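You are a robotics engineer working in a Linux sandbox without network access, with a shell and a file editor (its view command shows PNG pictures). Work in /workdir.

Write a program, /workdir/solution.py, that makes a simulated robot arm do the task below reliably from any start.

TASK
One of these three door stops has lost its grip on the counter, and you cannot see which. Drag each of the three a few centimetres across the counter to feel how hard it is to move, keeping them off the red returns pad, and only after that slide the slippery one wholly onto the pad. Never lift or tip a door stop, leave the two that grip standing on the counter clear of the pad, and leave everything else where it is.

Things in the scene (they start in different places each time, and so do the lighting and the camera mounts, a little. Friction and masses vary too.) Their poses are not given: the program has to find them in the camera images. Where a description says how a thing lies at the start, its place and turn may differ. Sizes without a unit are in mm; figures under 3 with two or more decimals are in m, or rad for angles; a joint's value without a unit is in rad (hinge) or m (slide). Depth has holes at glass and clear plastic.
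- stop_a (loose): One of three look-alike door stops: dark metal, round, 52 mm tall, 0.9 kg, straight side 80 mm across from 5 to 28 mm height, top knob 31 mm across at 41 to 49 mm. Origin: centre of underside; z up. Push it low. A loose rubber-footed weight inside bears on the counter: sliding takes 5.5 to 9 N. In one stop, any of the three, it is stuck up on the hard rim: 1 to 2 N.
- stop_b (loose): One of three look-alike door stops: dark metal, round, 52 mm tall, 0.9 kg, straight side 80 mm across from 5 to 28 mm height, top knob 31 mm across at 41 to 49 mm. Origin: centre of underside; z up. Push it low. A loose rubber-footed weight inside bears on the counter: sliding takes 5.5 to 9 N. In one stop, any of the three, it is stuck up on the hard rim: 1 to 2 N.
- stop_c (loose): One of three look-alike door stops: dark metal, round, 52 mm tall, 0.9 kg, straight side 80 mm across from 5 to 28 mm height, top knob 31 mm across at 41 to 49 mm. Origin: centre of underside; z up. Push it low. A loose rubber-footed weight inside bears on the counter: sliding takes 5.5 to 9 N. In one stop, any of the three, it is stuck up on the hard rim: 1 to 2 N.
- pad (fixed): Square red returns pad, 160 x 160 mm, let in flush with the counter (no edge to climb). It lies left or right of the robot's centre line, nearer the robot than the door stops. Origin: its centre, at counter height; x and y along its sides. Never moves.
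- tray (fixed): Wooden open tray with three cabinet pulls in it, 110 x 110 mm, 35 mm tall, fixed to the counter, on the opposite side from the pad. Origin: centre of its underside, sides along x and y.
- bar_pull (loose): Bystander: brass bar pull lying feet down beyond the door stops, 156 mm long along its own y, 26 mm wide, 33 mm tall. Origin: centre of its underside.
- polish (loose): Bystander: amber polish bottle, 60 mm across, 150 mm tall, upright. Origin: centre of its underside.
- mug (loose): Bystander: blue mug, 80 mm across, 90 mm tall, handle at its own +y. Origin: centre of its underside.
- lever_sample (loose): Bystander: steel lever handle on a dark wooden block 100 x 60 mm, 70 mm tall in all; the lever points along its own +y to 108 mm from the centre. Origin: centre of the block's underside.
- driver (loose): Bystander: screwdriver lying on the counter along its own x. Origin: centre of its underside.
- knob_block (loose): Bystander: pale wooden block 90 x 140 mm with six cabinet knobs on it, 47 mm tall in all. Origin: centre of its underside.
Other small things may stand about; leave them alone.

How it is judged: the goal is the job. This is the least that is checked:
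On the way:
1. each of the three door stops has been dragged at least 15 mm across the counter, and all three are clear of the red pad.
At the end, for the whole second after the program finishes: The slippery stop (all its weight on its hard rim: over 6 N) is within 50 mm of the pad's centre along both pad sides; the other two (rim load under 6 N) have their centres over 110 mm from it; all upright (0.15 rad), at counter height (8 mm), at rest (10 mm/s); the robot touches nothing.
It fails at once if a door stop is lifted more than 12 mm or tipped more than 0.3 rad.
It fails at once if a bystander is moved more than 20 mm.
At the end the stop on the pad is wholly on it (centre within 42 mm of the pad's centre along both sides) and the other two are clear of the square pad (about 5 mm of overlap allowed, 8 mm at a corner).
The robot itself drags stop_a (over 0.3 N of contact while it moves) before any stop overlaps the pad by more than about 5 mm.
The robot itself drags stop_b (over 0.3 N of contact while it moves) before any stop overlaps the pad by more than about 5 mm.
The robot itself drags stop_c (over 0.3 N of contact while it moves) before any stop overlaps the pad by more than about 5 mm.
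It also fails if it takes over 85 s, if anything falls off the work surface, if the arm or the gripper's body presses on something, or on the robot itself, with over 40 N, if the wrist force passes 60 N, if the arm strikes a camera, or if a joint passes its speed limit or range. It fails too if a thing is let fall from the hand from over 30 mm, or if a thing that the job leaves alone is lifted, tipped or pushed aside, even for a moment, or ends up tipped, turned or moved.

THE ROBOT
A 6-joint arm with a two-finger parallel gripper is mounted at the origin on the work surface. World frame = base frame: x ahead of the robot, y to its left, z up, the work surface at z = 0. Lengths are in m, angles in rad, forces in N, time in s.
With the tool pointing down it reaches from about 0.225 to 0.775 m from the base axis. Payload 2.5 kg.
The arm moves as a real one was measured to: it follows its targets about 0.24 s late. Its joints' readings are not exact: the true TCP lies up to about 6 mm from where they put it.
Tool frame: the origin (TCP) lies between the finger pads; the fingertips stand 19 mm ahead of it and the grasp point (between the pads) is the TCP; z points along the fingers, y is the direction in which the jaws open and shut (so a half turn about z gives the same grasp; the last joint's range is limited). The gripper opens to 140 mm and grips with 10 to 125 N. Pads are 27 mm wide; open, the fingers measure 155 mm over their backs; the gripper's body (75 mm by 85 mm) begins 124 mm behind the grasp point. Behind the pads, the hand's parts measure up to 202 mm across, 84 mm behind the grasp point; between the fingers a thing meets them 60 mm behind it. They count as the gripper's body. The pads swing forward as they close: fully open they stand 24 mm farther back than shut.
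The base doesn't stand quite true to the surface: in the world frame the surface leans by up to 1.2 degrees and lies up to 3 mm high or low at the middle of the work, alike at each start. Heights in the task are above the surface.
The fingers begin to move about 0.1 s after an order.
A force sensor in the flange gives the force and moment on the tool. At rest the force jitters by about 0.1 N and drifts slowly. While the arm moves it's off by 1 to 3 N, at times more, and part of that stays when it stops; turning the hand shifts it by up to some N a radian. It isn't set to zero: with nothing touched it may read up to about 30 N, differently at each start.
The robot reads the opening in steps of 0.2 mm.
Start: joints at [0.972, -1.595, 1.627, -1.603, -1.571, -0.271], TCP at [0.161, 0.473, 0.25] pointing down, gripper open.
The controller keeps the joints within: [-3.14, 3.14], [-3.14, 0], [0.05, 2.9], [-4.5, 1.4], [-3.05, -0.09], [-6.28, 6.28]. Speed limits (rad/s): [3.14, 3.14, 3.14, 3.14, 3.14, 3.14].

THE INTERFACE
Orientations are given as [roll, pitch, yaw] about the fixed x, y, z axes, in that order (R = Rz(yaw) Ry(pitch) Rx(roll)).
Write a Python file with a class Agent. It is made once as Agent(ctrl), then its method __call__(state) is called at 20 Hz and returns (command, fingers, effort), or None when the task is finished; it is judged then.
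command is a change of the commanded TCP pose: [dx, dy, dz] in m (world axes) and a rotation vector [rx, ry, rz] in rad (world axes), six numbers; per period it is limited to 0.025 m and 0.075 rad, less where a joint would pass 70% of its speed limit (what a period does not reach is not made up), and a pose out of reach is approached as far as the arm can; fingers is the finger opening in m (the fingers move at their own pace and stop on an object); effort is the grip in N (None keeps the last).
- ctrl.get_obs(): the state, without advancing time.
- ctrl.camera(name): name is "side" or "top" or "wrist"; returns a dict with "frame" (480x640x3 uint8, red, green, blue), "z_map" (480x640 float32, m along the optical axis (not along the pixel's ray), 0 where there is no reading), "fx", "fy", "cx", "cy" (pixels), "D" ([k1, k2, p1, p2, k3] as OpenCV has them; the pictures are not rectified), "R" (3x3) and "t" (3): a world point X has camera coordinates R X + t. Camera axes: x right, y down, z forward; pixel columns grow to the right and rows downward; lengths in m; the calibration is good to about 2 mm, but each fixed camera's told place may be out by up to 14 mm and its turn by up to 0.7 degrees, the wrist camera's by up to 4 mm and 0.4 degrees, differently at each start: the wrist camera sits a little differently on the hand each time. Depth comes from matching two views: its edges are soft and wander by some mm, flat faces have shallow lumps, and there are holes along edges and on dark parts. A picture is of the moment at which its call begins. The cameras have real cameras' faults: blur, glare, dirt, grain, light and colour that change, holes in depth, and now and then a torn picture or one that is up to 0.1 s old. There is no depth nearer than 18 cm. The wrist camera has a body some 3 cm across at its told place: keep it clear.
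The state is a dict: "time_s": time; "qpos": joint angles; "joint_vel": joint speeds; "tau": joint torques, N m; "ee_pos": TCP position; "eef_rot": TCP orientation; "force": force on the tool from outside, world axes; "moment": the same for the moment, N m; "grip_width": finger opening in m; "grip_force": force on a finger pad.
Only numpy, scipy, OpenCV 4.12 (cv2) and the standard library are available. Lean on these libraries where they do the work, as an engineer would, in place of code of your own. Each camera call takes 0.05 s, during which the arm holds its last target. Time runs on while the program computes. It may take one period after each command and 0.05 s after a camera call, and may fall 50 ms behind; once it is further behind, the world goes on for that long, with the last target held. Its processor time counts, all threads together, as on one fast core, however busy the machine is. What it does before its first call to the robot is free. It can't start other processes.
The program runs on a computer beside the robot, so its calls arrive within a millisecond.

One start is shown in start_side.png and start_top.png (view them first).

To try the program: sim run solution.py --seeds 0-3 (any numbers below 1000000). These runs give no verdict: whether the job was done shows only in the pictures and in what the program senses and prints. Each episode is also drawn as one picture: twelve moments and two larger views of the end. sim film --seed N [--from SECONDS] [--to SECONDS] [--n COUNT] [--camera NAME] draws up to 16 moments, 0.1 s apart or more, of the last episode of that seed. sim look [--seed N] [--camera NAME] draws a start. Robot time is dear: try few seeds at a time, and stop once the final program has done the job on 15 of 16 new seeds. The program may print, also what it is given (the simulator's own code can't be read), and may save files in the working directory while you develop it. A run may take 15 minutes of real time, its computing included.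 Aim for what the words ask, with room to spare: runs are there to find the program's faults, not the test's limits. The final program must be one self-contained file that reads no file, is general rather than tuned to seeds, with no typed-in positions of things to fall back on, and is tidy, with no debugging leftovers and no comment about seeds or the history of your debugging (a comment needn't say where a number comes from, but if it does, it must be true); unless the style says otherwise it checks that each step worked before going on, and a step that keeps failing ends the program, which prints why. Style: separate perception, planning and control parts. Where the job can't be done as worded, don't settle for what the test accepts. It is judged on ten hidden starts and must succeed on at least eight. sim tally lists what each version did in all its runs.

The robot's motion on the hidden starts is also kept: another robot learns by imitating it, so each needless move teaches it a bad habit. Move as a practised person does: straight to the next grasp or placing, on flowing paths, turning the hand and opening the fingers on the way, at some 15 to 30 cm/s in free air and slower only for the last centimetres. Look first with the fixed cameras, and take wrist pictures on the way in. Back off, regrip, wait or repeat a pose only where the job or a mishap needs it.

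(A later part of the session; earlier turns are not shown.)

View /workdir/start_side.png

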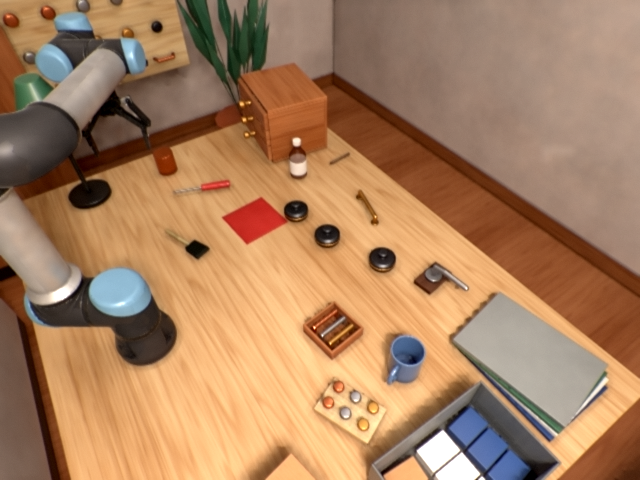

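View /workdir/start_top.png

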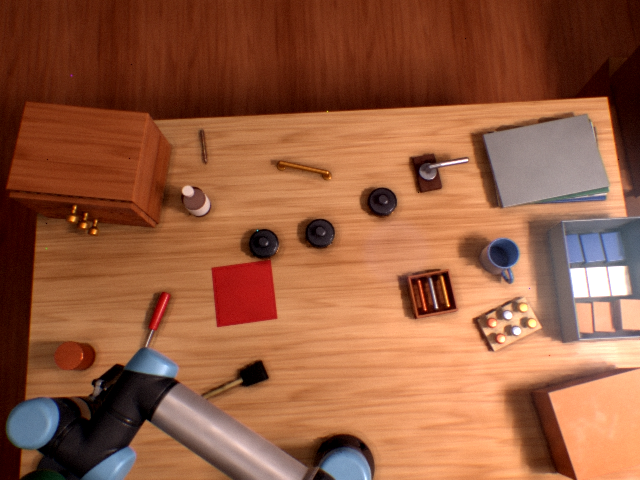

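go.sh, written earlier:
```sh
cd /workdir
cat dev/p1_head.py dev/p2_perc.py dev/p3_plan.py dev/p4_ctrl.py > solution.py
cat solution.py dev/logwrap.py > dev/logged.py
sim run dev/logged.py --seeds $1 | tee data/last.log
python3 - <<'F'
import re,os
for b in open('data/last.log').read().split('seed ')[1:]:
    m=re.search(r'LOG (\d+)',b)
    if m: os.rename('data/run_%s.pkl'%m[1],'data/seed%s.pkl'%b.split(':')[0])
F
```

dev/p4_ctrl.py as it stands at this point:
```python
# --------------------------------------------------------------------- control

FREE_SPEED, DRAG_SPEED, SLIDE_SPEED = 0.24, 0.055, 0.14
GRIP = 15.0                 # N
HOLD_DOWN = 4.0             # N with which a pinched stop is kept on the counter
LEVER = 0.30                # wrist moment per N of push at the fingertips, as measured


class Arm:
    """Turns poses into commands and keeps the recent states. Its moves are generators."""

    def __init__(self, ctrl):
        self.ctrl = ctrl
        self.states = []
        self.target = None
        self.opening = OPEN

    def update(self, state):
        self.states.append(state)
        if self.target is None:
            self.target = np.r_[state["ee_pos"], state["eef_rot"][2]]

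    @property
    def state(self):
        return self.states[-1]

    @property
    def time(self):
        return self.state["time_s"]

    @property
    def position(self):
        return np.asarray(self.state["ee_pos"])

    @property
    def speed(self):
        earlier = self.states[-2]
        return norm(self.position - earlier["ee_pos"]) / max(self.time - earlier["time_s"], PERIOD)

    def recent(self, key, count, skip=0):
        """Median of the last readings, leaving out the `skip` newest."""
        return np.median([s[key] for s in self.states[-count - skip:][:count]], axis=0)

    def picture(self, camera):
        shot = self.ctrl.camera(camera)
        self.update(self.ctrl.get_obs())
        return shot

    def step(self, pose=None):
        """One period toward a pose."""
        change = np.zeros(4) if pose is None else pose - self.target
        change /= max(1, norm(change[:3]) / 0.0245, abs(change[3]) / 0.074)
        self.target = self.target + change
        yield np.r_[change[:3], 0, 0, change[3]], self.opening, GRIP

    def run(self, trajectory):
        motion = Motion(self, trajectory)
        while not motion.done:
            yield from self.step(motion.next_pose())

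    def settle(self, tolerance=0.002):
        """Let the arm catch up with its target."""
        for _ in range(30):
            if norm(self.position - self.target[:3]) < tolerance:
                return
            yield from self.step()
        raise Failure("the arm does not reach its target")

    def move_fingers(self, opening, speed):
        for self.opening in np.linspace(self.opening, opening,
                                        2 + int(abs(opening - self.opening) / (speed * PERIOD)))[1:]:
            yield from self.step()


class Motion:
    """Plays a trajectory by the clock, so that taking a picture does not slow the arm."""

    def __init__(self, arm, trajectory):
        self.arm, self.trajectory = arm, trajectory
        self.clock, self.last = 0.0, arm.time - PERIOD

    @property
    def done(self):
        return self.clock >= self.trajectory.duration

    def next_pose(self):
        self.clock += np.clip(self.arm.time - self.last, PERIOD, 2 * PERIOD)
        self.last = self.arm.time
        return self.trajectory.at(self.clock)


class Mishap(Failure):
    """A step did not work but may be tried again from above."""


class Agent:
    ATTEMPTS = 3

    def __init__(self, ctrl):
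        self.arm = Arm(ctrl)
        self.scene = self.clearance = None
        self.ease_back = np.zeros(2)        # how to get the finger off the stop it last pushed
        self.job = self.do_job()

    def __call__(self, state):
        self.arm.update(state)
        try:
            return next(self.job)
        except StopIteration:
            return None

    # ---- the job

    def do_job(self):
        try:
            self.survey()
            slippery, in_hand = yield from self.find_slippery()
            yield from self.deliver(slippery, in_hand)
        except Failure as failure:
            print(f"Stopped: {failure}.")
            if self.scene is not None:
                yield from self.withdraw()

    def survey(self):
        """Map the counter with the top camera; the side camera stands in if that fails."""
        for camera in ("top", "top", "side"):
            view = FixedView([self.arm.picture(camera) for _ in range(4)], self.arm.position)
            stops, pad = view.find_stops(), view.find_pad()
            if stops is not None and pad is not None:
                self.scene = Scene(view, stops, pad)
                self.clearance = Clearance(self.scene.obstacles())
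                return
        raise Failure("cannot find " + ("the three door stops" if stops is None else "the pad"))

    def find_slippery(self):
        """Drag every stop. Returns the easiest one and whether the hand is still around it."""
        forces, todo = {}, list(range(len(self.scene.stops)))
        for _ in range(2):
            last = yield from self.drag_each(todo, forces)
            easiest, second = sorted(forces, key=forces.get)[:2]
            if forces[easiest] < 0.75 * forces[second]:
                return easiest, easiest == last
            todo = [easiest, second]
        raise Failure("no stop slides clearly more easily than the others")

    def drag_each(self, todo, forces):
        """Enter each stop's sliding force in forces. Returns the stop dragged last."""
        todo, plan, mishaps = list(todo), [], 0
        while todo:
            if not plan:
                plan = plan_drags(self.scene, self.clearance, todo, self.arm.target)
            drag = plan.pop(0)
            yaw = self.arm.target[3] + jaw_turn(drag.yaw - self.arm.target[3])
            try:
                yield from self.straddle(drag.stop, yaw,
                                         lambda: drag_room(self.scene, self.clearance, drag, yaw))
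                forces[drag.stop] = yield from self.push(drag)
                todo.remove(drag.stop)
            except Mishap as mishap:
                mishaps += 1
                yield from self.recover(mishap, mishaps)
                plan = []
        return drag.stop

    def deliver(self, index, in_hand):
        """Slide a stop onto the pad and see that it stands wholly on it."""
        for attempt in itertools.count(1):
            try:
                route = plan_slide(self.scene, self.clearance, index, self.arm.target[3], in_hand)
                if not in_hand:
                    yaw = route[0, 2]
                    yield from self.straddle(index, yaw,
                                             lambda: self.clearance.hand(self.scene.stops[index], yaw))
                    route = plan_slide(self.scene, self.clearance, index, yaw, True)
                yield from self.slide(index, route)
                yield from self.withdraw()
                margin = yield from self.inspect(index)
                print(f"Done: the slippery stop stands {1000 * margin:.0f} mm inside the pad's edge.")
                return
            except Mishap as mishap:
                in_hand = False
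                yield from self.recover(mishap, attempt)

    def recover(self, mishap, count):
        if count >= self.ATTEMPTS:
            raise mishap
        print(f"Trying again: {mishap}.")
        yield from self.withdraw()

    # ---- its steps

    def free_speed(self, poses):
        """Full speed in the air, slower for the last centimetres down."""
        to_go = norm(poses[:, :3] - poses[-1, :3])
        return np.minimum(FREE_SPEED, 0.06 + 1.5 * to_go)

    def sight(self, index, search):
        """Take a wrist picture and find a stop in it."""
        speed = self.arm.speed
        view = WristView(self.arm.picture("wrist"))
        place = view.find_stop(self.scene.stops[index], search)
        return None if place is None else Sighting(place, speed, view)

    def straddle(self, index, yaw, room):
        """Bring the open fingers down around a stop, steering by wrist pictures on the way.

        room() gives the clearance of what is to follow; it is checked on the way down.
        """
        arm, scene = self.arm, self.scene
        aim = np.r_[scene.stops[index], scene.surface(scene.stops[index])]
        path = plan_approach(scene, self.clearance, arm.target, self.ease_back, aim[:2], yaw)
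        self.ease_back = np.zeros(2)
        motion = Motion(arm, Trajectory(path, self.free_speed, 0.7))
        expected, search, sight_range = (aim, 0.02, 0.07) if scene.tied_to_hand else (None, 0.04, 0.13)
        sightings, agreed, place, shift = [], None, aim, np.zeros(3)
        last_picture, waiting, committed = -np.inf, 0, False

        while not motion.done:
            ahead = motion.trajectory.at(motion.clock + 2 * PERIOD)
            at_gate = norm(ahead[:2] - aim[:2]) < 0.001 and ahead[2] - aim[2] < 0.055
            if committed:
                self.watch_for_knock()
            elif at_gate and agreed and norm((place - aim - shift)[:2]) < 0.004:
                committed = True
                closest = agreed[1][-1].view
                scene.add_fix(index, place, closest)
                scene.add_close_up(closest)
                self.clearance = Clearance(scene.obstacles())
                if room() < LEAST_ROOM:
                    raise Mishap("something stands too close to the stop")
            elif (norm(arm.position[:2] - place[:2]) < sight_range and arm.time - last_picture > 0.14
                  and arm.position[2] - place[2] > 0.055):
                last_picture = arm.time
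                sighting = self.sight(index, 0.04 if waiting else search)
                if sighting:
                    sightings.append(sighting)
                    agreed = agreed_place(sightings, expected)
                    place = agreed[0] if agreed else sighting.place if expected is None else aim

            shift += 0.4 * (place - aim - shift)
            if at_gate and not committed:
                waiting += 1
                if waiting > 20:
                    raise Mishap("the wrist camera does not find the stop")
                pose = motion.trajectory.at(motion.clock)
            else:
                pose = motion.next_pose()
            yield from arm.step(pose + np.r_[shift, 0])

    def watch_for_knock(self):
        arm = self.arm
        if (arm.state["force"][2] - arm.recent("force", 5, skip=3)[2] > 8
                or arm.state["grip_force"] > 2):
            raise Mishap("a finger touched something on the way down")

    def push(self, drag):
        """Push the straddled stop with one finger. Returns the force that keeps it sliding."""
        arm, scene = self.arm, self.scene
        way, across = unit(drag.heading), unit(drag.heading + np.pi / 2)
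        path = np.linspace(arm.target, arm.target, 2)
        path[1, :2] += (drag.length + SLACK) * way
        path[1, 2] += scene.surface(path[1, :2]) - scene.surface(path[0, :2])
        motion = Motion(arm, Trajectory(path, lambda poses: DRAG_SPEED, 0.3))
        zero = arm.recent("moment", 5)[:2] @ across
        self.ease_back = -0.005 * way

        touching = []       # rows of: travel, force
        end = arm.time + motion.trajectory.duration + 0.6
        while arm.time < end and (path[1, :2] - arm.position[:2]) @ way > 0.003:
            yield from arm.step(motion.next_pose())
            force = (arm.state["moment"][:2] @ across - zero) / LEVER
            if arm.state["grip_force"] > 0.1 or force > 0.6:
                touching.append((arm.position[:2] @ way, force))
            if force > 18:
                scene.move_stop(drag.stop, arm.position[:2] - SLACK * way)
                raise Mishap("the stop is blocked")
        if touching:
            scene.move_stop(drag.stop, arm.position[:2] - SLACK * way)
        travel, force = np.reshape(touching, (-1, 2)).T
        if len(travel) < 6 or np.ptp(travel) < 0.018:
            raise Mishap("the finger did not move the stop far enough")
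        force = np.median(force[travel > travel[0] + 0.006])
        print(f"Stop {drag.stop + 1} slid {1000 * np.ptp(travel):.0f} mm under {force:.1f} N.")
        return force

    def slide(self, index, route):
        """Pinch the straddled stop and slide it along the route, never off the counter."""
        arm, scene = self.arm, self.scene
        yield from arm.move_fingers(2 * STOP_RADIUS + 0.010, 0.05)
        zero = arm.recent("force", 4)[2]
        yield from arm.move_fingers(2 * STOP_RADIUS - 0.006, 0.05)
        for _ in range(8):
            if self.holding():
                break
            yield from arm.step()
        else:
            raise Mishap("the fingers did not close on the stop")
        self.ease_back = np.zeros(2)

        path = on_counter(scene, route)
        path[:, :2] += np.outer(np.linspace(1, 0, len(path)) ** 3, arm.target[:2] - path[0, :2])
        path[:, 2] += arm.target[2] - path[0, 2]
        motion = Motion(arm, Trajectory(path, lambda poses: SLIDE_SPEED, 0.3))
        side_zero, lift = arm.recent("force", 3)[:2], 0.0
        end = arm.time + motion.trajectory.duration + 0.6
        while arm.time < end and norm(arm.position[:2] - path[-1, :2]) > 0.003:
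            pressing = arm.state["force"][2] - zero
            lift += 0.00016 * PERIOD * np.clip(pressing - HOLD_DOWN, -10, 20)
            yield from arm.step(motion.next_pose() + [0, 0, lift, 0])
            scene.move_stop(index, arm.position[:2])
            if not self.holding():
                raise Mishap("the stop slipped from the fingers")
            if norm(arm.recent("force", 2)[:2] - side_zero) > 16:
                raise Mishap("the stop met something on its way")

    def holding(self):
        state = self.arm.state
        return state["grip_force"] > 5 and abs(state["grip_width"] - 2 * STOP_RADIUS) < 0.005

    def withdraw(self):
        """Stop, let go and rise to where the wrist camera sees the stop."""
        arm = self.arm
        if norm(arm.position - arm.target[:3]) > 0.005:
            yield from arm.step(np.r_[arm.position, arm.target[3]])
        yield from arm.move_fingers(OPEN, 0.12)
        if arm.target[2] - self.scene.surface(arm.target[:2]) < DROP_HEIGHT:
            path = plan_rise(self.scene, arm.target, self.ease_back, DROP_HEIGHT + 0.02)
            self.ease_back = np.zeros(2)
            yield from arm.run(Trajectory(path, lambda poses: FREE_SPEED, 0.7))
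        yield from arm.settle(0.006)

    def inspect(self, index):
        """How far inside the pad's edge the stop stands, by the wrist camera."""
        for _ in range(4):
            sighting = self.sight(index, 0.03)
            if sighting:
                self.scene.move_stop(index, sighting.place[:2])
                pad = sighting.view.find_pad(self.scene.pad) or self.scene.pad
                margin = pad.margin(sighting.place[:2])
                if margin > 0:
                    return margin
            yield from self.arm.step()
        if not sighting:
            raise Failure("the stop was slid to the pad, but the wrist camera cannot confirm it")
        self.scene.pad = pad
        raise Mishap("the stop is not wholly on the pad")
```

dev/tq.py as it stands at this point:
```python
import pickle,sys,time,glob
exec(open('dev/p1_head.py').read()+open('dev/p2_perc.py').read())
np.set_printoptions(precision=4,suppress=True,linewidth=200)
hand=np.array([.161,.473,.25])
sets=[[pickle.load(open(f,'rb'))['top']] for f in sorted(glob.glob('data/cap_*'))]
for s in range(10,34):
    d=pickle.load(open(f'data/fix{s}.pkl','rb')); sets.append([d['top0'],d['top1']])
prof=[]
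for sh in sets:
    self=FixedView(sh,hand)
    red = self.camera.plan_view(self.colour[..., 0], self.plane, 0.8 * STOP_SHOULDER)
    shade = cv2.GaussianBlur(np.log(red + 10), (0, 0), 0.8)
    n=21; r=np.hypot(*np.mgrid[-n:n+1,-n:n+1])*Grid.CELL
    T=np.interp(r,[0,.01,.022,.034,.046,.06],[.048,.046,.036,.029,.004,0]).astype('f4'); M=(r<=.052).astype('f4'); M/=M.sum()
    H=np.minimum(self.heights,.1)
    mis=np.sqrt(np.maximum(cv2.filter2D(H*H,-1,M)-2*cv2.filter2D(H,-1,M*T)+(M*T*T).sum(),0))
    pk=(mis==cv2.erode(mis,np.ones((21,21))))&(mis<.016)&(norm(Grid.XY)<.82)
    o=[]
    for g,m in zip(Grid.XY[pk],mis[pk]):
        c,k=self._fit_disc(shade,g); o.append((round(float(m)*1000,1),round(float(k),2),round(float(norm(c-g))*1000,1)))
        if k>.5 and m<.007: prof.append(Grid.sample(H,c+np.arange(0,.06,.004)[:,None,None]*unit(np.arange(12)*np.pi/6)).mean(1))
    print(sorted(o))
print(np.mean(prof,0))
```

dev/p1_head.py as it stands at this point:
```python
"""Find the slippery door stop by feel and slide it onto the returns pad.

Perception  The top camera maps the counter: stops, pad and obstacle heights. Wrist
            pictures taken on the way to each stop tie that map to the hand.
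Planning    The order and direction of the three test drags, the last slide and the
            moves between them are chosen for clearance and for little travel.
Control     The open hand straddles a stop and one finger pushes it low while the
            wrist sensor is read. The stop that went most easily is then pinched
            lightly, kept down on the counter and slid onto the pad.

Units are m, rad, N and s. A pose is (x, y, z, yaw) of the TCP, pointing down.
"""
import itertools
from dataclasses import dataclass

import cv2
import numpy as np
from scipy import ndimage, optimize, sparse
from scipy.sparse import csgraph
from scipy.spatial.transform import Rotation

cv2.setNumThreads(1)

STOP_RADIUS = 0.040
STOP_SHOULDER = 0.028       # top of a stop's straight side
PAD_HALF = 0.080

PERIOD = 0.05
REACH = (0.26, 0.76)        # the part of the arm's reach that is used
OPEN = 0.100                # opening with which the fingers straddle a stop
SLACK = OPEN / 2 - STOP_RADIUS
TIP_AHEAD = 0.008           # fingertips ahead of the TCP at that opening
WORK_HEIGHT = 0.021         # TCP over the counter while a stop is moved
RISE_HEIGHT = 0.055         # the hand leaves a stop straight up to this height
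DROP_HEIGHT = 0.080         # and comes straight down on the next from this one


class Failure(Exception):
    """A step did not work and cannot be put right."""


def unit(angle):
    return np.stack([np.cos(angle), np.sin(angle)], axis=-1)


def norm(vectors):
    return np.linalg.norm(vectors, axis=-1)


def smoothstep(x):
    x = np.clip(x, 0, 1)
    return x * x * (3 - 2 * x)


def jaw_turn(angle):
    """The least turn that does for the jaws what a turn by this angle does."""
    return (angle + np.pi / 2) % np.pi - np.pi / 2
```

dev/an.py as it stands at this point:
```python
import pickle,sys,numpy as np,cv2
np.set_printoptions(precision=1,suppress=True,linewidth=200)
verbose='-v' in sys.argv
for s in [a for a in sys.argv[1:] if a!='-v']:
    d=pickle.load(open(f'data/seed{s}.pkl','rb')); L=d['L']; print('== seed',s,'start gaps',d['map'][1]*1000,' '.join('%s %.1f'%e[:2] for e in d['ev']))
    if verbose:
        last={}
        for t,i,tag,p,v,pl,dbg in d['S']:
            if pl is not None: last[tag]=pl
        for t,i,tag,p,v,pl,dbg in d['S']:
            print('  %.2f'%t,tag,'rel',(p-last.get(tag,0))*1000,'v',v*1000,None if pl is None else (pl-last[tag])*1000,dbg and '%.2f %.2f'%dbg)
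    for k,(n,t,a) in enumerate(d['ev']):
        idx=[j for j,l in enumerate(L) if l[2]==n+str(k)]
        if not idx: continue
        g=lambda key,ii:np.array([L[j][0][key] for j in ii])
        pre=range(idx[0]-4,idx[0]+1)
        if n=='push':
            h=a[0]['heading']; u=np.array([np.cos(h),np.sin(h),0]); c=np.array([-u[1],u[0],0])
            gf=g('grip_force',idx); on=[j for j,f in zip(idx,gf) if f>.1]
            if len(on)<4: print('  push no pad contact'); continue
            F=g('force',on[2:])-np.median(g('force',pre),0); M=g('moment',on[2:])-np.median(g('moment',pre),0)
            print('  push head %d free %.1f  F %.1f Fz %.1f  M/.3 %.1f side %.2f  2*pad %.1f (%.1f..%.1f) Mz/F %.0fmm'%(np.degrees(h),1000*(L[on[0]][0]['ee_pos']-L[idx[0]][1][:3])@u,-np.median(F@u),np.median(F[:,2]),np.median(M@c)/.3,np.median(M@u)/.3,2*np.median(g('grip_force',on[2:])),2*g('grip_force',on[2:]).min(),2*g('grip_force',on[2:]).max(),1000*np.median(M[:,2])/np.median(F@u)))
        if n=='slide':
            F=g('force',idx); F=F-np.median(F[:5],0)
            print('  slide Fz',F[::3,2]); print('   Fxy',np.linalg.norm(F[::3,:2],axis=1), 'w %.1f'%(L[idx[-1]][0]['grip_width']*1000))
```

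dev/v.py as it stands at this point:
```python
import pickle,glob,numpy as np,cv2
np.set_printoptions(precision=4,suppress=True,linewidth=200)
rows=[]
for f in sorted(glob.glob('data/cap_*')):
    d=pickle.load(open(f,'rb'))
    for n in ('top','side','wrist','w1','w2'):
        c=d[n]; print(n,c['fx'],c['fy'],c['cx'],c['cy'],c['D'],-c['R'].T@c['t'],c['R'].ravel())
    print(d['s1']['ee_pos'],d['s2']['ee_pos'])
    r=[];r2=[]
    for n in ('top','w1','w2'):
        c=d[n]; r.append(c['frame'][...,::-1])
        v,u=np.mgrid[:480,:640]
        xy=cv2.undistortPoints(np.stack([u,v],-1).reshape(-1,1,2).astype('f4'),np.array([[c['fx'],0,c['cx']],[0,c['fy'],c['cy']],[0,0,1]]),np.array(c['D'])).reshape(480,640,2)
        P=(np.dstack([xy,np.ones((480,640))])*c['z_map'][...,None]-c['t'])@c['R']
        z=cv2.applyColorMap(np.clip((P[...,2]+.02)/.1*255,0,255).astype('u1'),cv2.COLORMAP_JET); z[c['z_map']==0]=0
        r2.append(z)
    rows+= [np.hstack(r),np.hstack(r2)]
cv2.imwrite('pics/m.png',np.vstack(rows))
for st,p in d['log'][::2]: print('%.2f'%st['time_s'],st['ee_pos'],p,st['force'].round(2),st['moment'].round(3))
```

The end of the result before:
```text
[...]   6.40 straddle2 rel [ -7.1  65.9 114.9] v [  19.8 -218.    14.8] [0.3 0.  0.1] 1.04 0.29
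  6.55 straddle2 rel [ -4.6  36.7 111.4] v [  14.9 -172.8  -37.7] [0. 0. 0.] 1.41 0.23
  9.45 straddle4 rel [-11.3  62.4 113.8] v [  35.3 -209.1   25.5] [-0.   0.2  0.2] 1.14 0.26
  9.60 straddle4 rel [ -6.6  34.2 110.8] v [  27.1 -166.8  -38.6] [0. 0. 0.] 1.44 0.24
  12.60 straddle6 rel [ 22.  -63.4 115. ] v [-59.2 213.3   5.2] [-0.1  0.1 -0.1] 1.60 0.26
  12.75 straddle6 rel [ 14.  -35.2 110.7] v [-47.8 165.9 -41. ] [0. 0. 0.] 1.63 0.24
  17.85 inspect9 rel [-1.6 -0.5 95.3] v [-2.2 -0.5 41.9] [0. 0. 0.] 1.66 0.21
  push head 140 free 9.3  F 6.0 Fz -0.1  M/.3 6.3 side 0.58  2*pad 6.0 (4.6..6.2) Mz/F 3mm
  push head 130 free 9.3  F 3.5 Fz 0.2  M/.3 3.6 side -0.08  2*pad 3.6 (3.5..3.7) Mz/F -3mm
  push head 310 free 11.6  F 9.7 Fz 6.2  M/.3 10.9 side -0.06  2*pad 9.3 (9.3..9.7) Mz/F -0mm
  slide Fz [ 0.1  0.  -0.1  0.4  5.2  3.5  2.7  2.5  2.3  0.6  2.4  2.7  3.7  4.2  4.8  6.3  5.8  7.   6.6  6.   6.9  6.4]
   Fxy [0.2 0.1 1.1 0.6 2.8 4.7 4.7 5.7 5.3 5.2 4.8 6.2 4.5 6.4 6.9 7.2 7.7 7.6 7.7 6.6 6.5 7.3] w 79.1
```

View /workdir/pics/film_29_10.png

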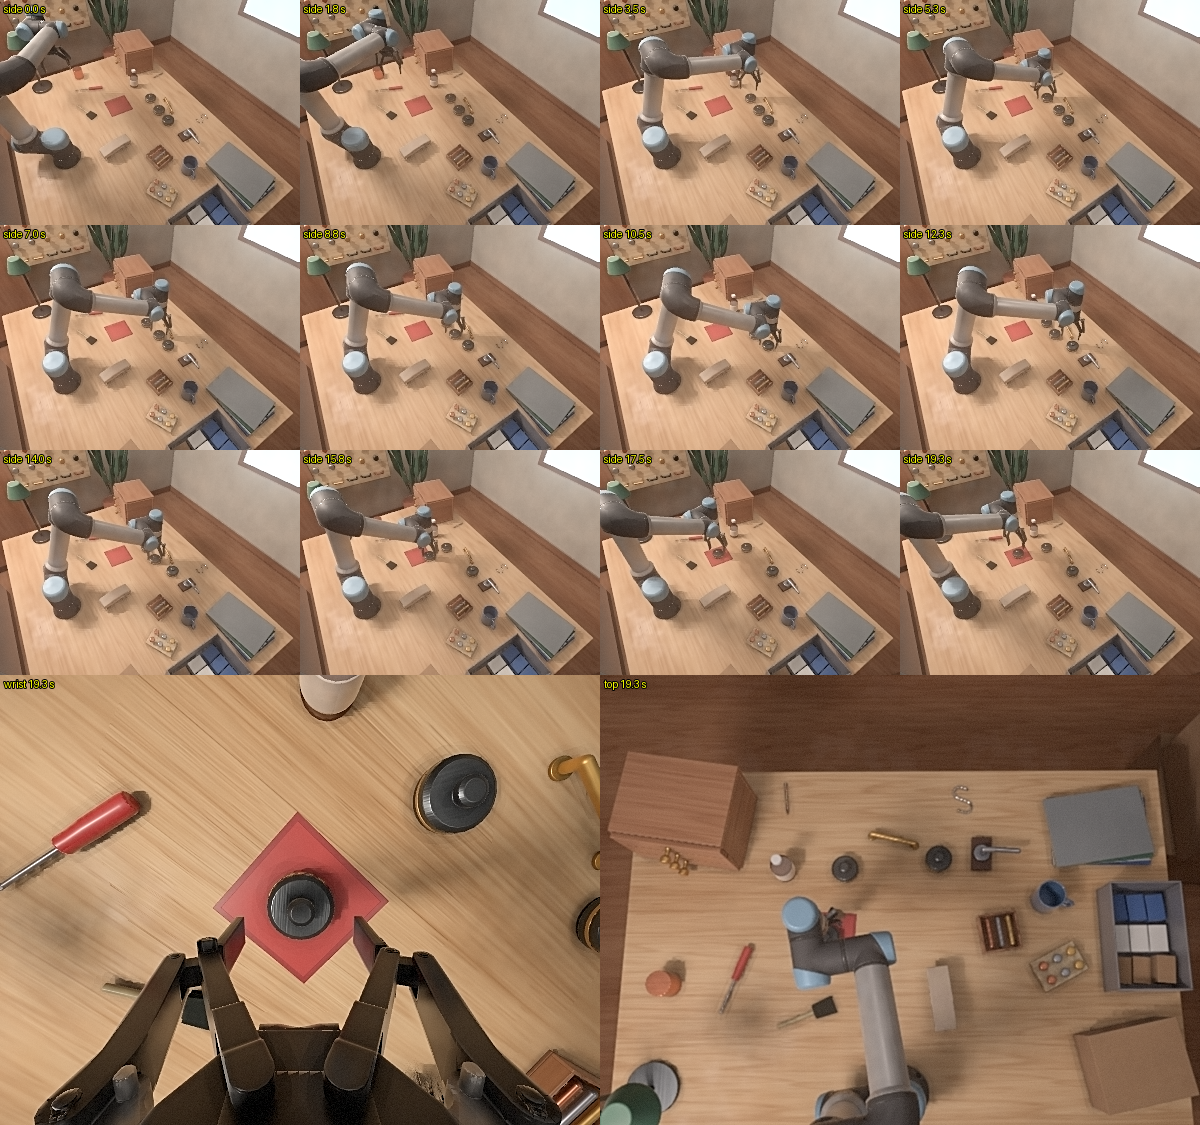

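```bash
cd /workdir; python3 - <<'E'
p='dev/p4_ctrl.py'; s=open(p).read()
a=s.index('    def push(self, drag):'); b=s.index('    def slide(self')
s=s[:a]+'''    def push(self, drag):
        """Push the straddled stop with one finger. Returns its friction on the counter."""
        arm, scene = self.arm, self.scene
        way = unit(drag.heading)
        path = np.array([arm.target, arm.target])
        path[1, :2] += (drag.length + SLACK) * way
        path[1, 2] += scene.surface(path[1, :2]) - scene.surface(path[0, :2])
        motion = Motion(arm, Trajectory(path, lambda poses: DRAG_SPEED, 0.3))
        feel = Feel(drag.heading, arm.states[-3:])
        self.ease_back = -0.005 * way

        end = arm.time + motion.trajectory.duration + 0.6
        while arm.time < end and (path[1, :2] - arm.position[:2]) @ way > 0.003:
            yield from arm.step(motion.next_pose())
            force = feel.add(arm.state)
            if feel.touching:
                scene.move_stop(drag.stop, arm.position[:2] - SLACK * way)
            if force > 22:
                raise Mishap("the stop is blocked")
        if feel.travel < 0.018:
            raise Mishap("the finger did not move the stop far enough")
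        force, friction = feel.sliding()
        print(f"Stop {drag.stop + 1} slid {1000 * feel.travel:.0f} mm under {force:.1f} N:"
              f" friction {friction:.2f}.")
        return friction

'''+s[b:]
s=s.replace('LEVER = 0.30                # wrist moment per N of push at the fingertips, as measured\n','')
s=s.replace('''"""Enter each stop's sliding force in forces.''','''"""Enter each stop's friction in frictions.''').replace('forces','frictions')
open(p,'w').write(s)
p='dev/p2_perc.py'; s=open(p).read()
s+='''class Feel:
    """What the force sensors say during one push, zeroed just before the finger touches."""
    LEVER = 0.30            # wrist moment per N of push at the fingertips, as measured

    def __init__(self, heading, earlier_states):
        self.way, self.across = unit(heading), unit(heading + np.pi / 2)
        self.free = [self._read(state) for state in earlier_states]
        self.touching = []      # rows of: place along the push, push, downward load

    def _read(self, state):
        """The push by three sensors (one of the two pads bears it), and the downward load."""
        force, moment = state["force"], state["moment"]
        return np.array([-force[:2] @ self.way, moment[:2] @ self.across / self.LEVER,
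                         2 * state["grip_force"], force[2]])

    def add(self, state):
        """Take in a state; returns the push."""
        reading = self._read(state)
        change = reading - np.median(self.free[-7:], axis=0)
        push = np.median(change[:3])
        if self.touching or change[2] > 0.3 or push > 0.9:
            self.touching.append((state["ee_pos"][:2] @ self.way, push, change[3]))
        else:
            self.free.append(reading)
        return push

    @property
    def travel(self):
        """How far the hand has gone while pushing."""
        places = [place for place, push, _ in self.touching if push > 0.3]
        return np.ptp(places) if places else 0.0

    def sliding(self):
        """The steady push, and its ratio to the load on the counter.

        The finger's own friction presses the stop down or eases it by some N, so the
        ratio tells the stops apart better than the push alone.
        """
        rows = np.array(self.touching)
        _, push, down = np.median(rows[rows[:, 0] > rows[0, 0] + 0.006], axis=0)
        return push, push / max(STOP_WEIGHT + down, STOP_WEIGHT / 2)


'''
open(p,'w').write(s)
p='dev/p1_head.py'; s=open(p).read()
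s=s.replace('PAD_HALF = 0.080','STOP_WEIGHT = 0.9 * 9.81\nPAD_HALF = 0.080')
open(p,'w').write(s)
E
bash dev/go.sh 11-14; python3 dev/an.py -v 11 12 13 14
```

```text
seed 11: ran (22.25 s, 0.55 s of it while the program computed)
  peaks (forces smoothed over 0.04 s; joint_speed as a share of its limit): {'wrist_N': 14.77, 'joint_speed': 0.24}
  printed:
    Stop 2 slid 34 mm under 5.0 N: friction 0.42.
    Stop 3 slid 24 mm under 6.5 N: friction 0.79.
    Stop 1 slid 24 mm under 5.6 N: friction 0.73.
    Done: the slippery stop stands 17 mm inside the pad's edge.
    LOG 220391090
seed 12: ran (19.55 s, 0.4 s of it while the program computed)
  peaks (forces smoothed over 0.04 s; joint_speed as a share of its limit): {'wrist_N': 11.35, 'joint_speed': 0.24}
  printed:
    Stop 1 slid 32 mm under 8.8 N: friction 0.58.
    Stop 2 slid 27 mm under 3.1 N: friction 0.42.
    Stop 3 slid 27 mm under 5.3 N: friction 0.75.
    Done: the slippery stop stands 38 mm inside the pad's edge.
    LOG 220380629
seed 13: ran (17.34 s, 0.64 s of it while the program computed)
  peaks (forces smoothed over 0.04 s; joint_speed as a share of its limit): {'wrist_N': 13.9, 'joint_speed': 0.21}
  printed:
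    Stop 1 slid 24 mm under 6.2 N: friction 0.80.
    Stop 3 slid 24 mm under 5.9 N: friction 0.76.
    Stop 2 slid 34 mm under 5.7 N: friction 0.42.
    Done: the slippery stop stands 34 mm inside the pad's edge.
    LOG 220365439
seed 14: ran (17.83 s, 0.28 s of it while the program computed)
  peaks (forces smoothed over 0.04 s; joint_speed as a share of its limit): {'wrist_N': 11.81, 'joint_speed': 0.16}
  printed:
    Stop 1 slid 31 mm under 7.7 N: friction 0.54.
    Stop 2 slid 24 mm under 5.6 N: friction 0.65.
    Stop 3 slid 27 mm under 2.9 N: friction 0.38.
    Done: the slippery stop stands 36 mm inside the pad's edge.
    LOG 220373220
seed 11 drawn, picture: /workdir/pics/film_33_11.png
seed 12 drawn, picture: /workdir/pics/film_33_12.png
seed 13 drawn, picture: /workdir/pics/film_33_13.png
seed 14 drawn, picture: /workdir/pics/film_33_14.png
4 run
== seed 11 start gaps [138.9 373.7 259.2] straddle 0.2 push 3.8 straddle 5.0 push 6.8 straddle 8.0 push 9.9 straddle 11.1 slide 13.9 withdraw 19.6 inspect 20.8
  2.52 straddle0 rel [-116.3   83.   196.8] v [ 174.1 -143.5  -80.6] [1.1 0.4 1.3] 1.09 0.40
  2.67 straddle0 rel [-92.1  63.  183.8] v [ 150.1 -121.8  -83. ] [1.1 0.2 1. ] 1.05 0.28
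  2.82 straddle0 rel [-62.6  43.7 170. ] v [ 199.4 -126.4  -95.8] [ 1.1 -0.   0.6] 1.23 0.23
  2.97 straddle0 rel [-34.1  25.3 150.3] v [ 168.2 -112.2 -138. ] [0.1 0.1 0.2] 1.52 0.23
  3.12 straddle0 rel [-14.5  11.6 125.4] v [ 104.5  -75.8 -164.5] [0. 0. 0.] 1.60 0.24
  5.87 straddle2 rel [ 26.   62.5 111.6] v [ -71.1 -184.2   73.1] [ 0.5 -0.   0.2] 1.57 0.22
  6.02 straddle2 rel [ 15.6  36.2 113.7] v [ -62.8 -159.3  -10.7] [0.3 0.1 0. ] 1.58 0.22
  6.17 straddle2 rel [  7.4  15.3 102.4] v [ -46.5 -115.4  -92.2] [0. 0. 0.] 1.56 0.24
  9.02 straddle4 rel [-26.2  62.9 115.4] v [  89.6 -199.7   18.2] [ 0.6 -0.2  0.5] 1.12 0.23
  9.17 straddle4 rel [-14.3  35.8 112.5] v [  70.3 -161.5  -34. ] [ 0.3 -0.   0.2] 1.49 0.22
  9.32 straddle4 rel [ -5.3  15.  100.2] v [  48.8 -116.2  -94.4] [0. 0. 0.] 1.58 0.23
  12.97 straddle6 rel [-18.6 -72.3 115.8] v [ 33.5 169.4 -22.7] [ 0.3 -0.5 -0. ] 1.62 0.23
  13.12 straddle6 rel [-13.7 -47.  110.1] v [ 29.9 156.5 -43.2] [-0.1  0.1 -0. ] 1.53 0.23
  13.27 straddle6 rel [ -9.4 -24.8  98.7] v [ 25.8 129.8 -84.8] [0. 0. 0.] 1.55 0.27
  20.77 inspect9 rel [-4.  -3.1 94.5] v [-1.4  1.7 41.2] [0. 0. 0.] 1.60 0.28
  push head 350 free 4.4  F 5.3 Fz 3.5  M/.3 5.9 side -0.26  2*pad 4.9 (4.5..5.2) Mz/F -3mm
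  push head 170 free 14.3  F 6.8 Fz -0.2  M/.3 6.5 side 0.06  2*pad 6.3 (5.6..6.7) Mz/F 6mm
  push head 170 free 14.3  F 5.8 Fz -1.6  M/.3 5.8 side 0.47  2*pad 5.6 (5.3..5.7) Mz/F 7mm
  slide Fz [ 0.   1.2  0.7  2.8  7.6  8.2  8.2  5.8  4.5  2.9  2.8  2.5  3.7  2.5  2.8  2.7  2.6  4.2  3.9  4.5  5.1  4.5  4.7  3.9  4.3  4.9  6.6  7.8  6.7  7.6  9.2  8.5  9.3 11.5 10.8 11.3 11.1 11.2  9.8]
   Fxy [0.5 0.5 0.9 3.2 6.8 6.3 7.3 7.1 7.2 6.9 5.6 6.1 6.3 5.3 5.  5.8 5.  7.3 6.1 6.6 7.1 5.4 5.1 5.9 5.5 7.4 6.9 7.  8.2 7.6 8.5 7.4 9.1 8.5 7.7 8.2 7.9 8.7 7.3] w 78.9
== seed 12 start gaps [358.3 193.9 157. ] straddle 0.2 push 3.9 straddle 5.1 push 7.2 straddle 8.3 push 10.2 straddle 11.4 slide 13.2 withdraw 17.0 inspect 18.1
  2.64 straddle0 rel [-96.4  75.9 189.4] v [ 187.3 -125.4  -82. ] [1.2 0.3 0.1] 1.13 0.28
  2.79 straddle0 rel [-70.5  58.3 176.1] v [ 157.5 -110.4  -86.8] [1.6 0.5 0. ] 1.10 0.23
  2.94 straddle0 rel [-46.   39.1 161.3] v [ 151.8 -124.   -99.8] [ 0.8 -0.1 -0. ] 1.32 0.24
  3.09 straddle0 rel [-24.3  21.6 141.4] v [ 127.6 -104.  -137.5] [-0.2 -0.   0. ] 1.55 0.29
  3.24 straddle0 rel [ -9.4   9.6 117.1] v [  80.2  -65.4 -157.6] [0. 0. 0.] 1.57 0.23
  6.34 straddle2 rel [-10.2  61.3 115.3] v [  31.2 -219.3  -18.8] [ 0.1 -0.   0.1] 1.14 0.20
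  6.49 straddle2 rel [ -6.1  32.7 108.9] v [  24.4 -167.4  -51.2] [0. 0. 0.] 1.46 0.23
  9.34 straddle4 rel [-32.4  55.5 114.3] v [ 106.2 -184.6   28. ] [0.9 0.  0.1] 1.02 0.33
  9.49 straddle4 rel [-18.2  30.3 111.9] v [  84.4 -149.4  -34. ] [0. 0. 0.] 1.43 0.27
  12.29 straddle6 rel [ 19.8 -69.2 109.4] v [-38.4 135.3  80.3] [-0.7  0.1 -0.2] 1.70 0.20
  12.44 straddle6 rel [ 13.9 -48.2 115.2] v [-37.1 135.2  18.1] [-0.3  0.1 -0.1] 1.67 0.19
  12.59 straddle6 rel [  7.4 -25.  109.1] v [-40.3 142.8 -59.9] [0. 0. 0.] 1.68 0.21
  18.14 inspect9 rel [-1.9 -1.2 95.7] v [-1.5  1.5 42.9] [0. 0. 0.] 1.62 0.22
  push head 340 free 7.0  F 8.6 Fz 6.8  M/.3 10.6 side 0.91  2*pad 8.9 (8.4..10.8) Mz/F 2mm
  push head 160 free 11.6  F 2.8 Fz -1.4  M/.3 3.2 side 0.18  2*pad 3.1 (3.0..3.1) Mz/F -3mm
  push head 160 free 11.7  F 5.1 Fz -1.0  M/.3 5.5 side 0.29  2*pad 5.3 (5.2..5.6) Mz/F -4mm
  slide Fz [0.4 0.  0.2 1.2 7.3 6.6 1.9 1.2 0.1 1.4 1.3 1.7 2.6 2.4 3.2 4.3 6.  4.7 5.7 5.5 6.5 5.5 5.9 6.6 5.1]
   Fxy [0.7 0.2 1.2 0.8 5.  2.8 5.6 5.5 5.2 5.6 5.9 4.7 5.1 5.8 6.6 7.2 5.5 7.7 6.5 7.7 7.8 8.  7.7 6.5 6.1] w 79.6
== seed 13 start gaps [170.3  70.6  42.9] straddle 0.2 push 4.3 straddle 5.5 push 7.4 straddle 8.6 push 10.5 slide 11.7 withdraw 14.7 inspect 15.8
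  3.09 straddle0 rel [-89.7  90.5 190.4] v [ 177.1 -145.8  -70.5] None None
  3.24 straddle0 rel [-65.   70.  178.9] v [ 151.4 -126.   -76.2] None None
  3.39 straddle0 rel [-41.   50.3 164.3] v [ 149.9 -124.6 -101.9] [1.  0.1 0.4] 1.28 0.25
  3.54 straddle0 rel [-19.   31.9 144.7] v [ 129.2 -112.9 -135. ] [0.5 0.  0.2] 1.54 0.26
  3.69 straddle0 rel [ -5.4  15.9 119.7] v [  68.5  -93.7 -164.6] [0. 0. 0.] 1.57 0.22
  6.49 straddle2 rel [  9.6  68.8 112.3] v [ -25.7 -207.2   49.2] [1.3 0.2 0.2] 1.29 0.22
  6.64 straddle2 rel [  5.8  39.9 112.3] v [ -22.  -173.6  -19.5] [ 0.6 -0.1  0. ] 1.51 0.24
  6.79 straddle2 rel [  3.2  17.2 101. ] v [ -14.3 -126.9  -90. ] [0. 0. 0.] 1.61 0.20
  9.64 straddle4 rel [-52.9  40.8 115.7] v [ 172.9 -132.6   16.7] [0.7 0.3 0.2] 1.22 0.21
  9.79 straddle4 rel [-29.8  22.9 112.3] v [ 137.1 -106.   -37.8] [0. 0. 0.] 1.49 0.21
  15.84 inspect8 rel [-4.7  3.8 94.9] v [-1.8  1.2 43. ] [0. 0. 0.] 1.63 0.21
  push head 160 free 14.4  F 6.5 Fz -0.8  M/.3 6.4 side -0.26  2*pad 6.1 (5.8..6.4) Mz/F -2mm
  push head 160 free 14.3  F 6.2 Fz -1.4  M/.3 6.0 side -0.09  2*pad 5.7 (4.8..6.0) Mz/F -2mm
  push head 340 free 4.6  F 5.7 Fz 3.9  M/.3 6.8 side 0.52  2*pad 5.6 (5.1..5.8) Mz/F 3mm
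  slide Fz [ 0.3 -1.2 -2.1 -2.5  0.3 -0.9 -4.4 -3.3 -1.9 -0.7  0.6  1.5  2.5  2.1  4.   4.7  4.2  4.6  4.3  5.1]
   Fxy [ 0.3  1.5  2.1  1.7  1.3  2.7 10.4 10.8 11.4 11.5 11.5 13.4 13.5 13.9 13.5 13.7 12.7 14.2 14.7 14.3] w 79.3
== seed 14 start gaps [146.6 155.5 235.1] straddle 0.2 push 4.0 straddle 5.2 push 7.0 straddle 8.2 push 10.2 slide 11.4 withdraw 15.3 inspect 16.4
  2.78 straddle0 rel [-106.6   82.1  186.7] v [ 188.3 -126.6  -78.1] [1.1 1.3 0.5] 1.28 0.29
  2.93 straddle0 rel [-80.5  64.2 174. ] v [ 159.8 -111.1  -82.5] [0.8 0.8 0.3] 1.14 0.31
  3.08 straddle0 rel [-53.2  43.9 159.2] v [ 177.  -137.1 -104.5] [0.1 0.6 0.2] 1.31 0.22
  3.23 straddle0 rel [-28.   24.3 138.8] v [ 147.2 -116.7 -140.4] [0.2 0.2 0.1] 1.59 0.24
  3.38 straddle0 rel [-11.1  11.  114.6] v [  89.2  -72.3 -157.8] [0. 0. 0.] 1.65 0.21
  6.18 straddle2 rel [ 27.8  54.7 114.1] v [ -89.5 -191.5   24.8] [ 0.  -0.   0.2] 1.57 0.25
  6.33 straddle2 rel [ 15.7  29.2 110.8] v [ -70.7 -149.2  -40. ] [0. 0. 0.] 1.61 0.23
  9.38 straddle4 rel [ 15.6  57.6 114.8] v [ -47.7 -213.4  -17. ] [ 0.7 -0.3  0.2] 1.52 0.22
  9.53 straddle4 rel [  9.3  30.  108.1] v [ -36.4 -160.7  -54. ] [0. 0. 0.] 1.58 0.25
  16.43 inspect8 rel [-2.8  3.6 95.5] v [-2.3 -0.3 41.9] [0. 0. 0.] 1.66 0.21
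  push head 340 free 6.9  F 7.9 Fz 5.2  M/.3 8.9 side 0.16  2*pad 7.6 (7.5..8.0) Mz/F -1mm
  push head 160 free 14.2  F 6.2 Fz 0.1  M/.3 5.8 side 0.12  2*pad 5.6 (5.5..5.6) Mz/F 2mm
  push head 160 free 11.8  F 3.1 Fz -1.0  M/.3 3.0 side -0.19  2*pad 2.9 (2.8..2.9) Mz/F 8mm
  slide Fz [-0.6  3.3  2.9  2.3  6.9  4.6  6.6  5.9  6.1  5.1  4.9  5.2  6.6  5.7  5.5  8.7  7.5  8.1  8.5  9.   9.2  9.8 10.7 10.  10.6  9. ]
   Fxy [0.7 0.9 0.8 0.2 0.9 1.6 4.5 4.4 5.2 2.7 2.4 4.2 2.7 4.9 4.8 4.3 4.4 4.7 4.9 3.7 5.1 6.5 5.2 3.9 5.  4.3] w 79.1
```

```bash
cd /workdir; cat > dev/bias.py <<'E'
import pickle,sys
exec(''.join(open('dev/'+f).read() for f in('p1_head.py','p2_perc.py')))
np.set_printoptions(precision=1,suppress=True,linewidth=200)
tiles=[]
for s in sys.argv[1:]:
    d=pickle.load(open(f'data/seed{s}.pkl','rb')); W=[p for p in d['pics'] if p[0]=='wrist']; out=[]; row=[]
    for (t,i,tag,p,v,pl,dbg),(n,tt,sh) in zip(d['S'],W):
        if pl is None: continue
        w=WristView(sh); red=w.camera.plan_view(sh['frame'][...,0].astype('f4'),w.plane,.026)
        c,k=FixedView._fit_disc(np.log(red+10),pl[:2]); R=w.camera.R
        out.append(np.r_[R[0,:2]@(pl[:2]-c),R[1,:2]@(pl[:2]-c)]*1000)
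    print(s,np.median(out,0),np.std(out,0))
    im=sh['frame'][...,::-1].copy(); z=cv2.applyColorMap(np.clip((sh['z_map']-.2)/.12*255,0,255).astype('u1'),cv2.COLORMAP_JET); z[sh['z_map']==0]=0
    tcp=w.camera.pixels(np.array([p,p-[0,0,.008]]))
    for I in(im,z):
        for q in w.camera.pixels(np.c_[pl[:2]+.04*unit(np.arange(24)*np.pi/12),np.full(24,pl[2]+.028)]): cv2.circle(I,tuple(np.rint(q).astype(int)),0,(255,255,255),-1)
        cv2.circle(I,tuple(np.rint(tcp[1]).astype(int)),1,(0,255,0),-1)
    tiles.append(cv2.resize(np.vstack([im[210:370,250:420],z[210:370,250:420]]),None,fx=2.2,fy=2.2))
cv2.imwrite('pics/m.png',np.hstack(tiles))
E
python3 dev/bias.py 10 11 12 13 14
cat > dev/plot.py <<'E'
import pickle,sys,numpy as np,cv2
rows=[]
for s in sys.argv[1:]:
    L=pickle.load(open(f'data/seed{s}.pkl','rb'))['L']; im=np.full((260,1500,3),255,'u1')
    t=np.array([l[0]['time_s'] for l in L]); P=np.array([l[0]['ee_pos'] for l in L]); C=np.array([l[1][:3] for l in L])
    def pl(x,y,c): cv2.polylines(im,[np.c_[x*60,250-y].astype('i4')],False,c,1,cv2.LINE_AA)
    for v in(0,.1,.2,.3): pl(np.array([0,25]),np.array([v,v])*750,(220,220,220))
    pl(t[1:],np.linalg.norm(np.diff(C,axis=0),axis=1)/np.diff(t)*750,(200,200,120))
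    pl(t[1:],np.linalg.norm(np.diff(P,axis=0),axis=1)/np.diff(t)*750,(0,0,200)); pl(t,P[:,2]*750,(0,140,0)); pl(t,np.array([l[0]['grip_width'] for l in L])*750,(0,0,0))
    cv2.putText(im,s,(1400,30),0,.8,(0,0,0)); rows.append(im)
cv2.imwrite('pics/plot.png',np.vstack(rows))
E
python3 dev/plot.py 11 12 13
```

View /workdir/pics/m.png

View /workdir/pics/plot.png

View /workdir/pics/film_33_11.png

```text
10 [-0.3 -0. ] [0.4 0.4]
11 [ 0.3 -0.1] [1.3 1.4]
12 [-0.2 -0.5] [1.1 1.8]
13 [ 0.  -0.2] [0.5 0.4]
14 [-0.8  0.1] [0.8 2.1]
```

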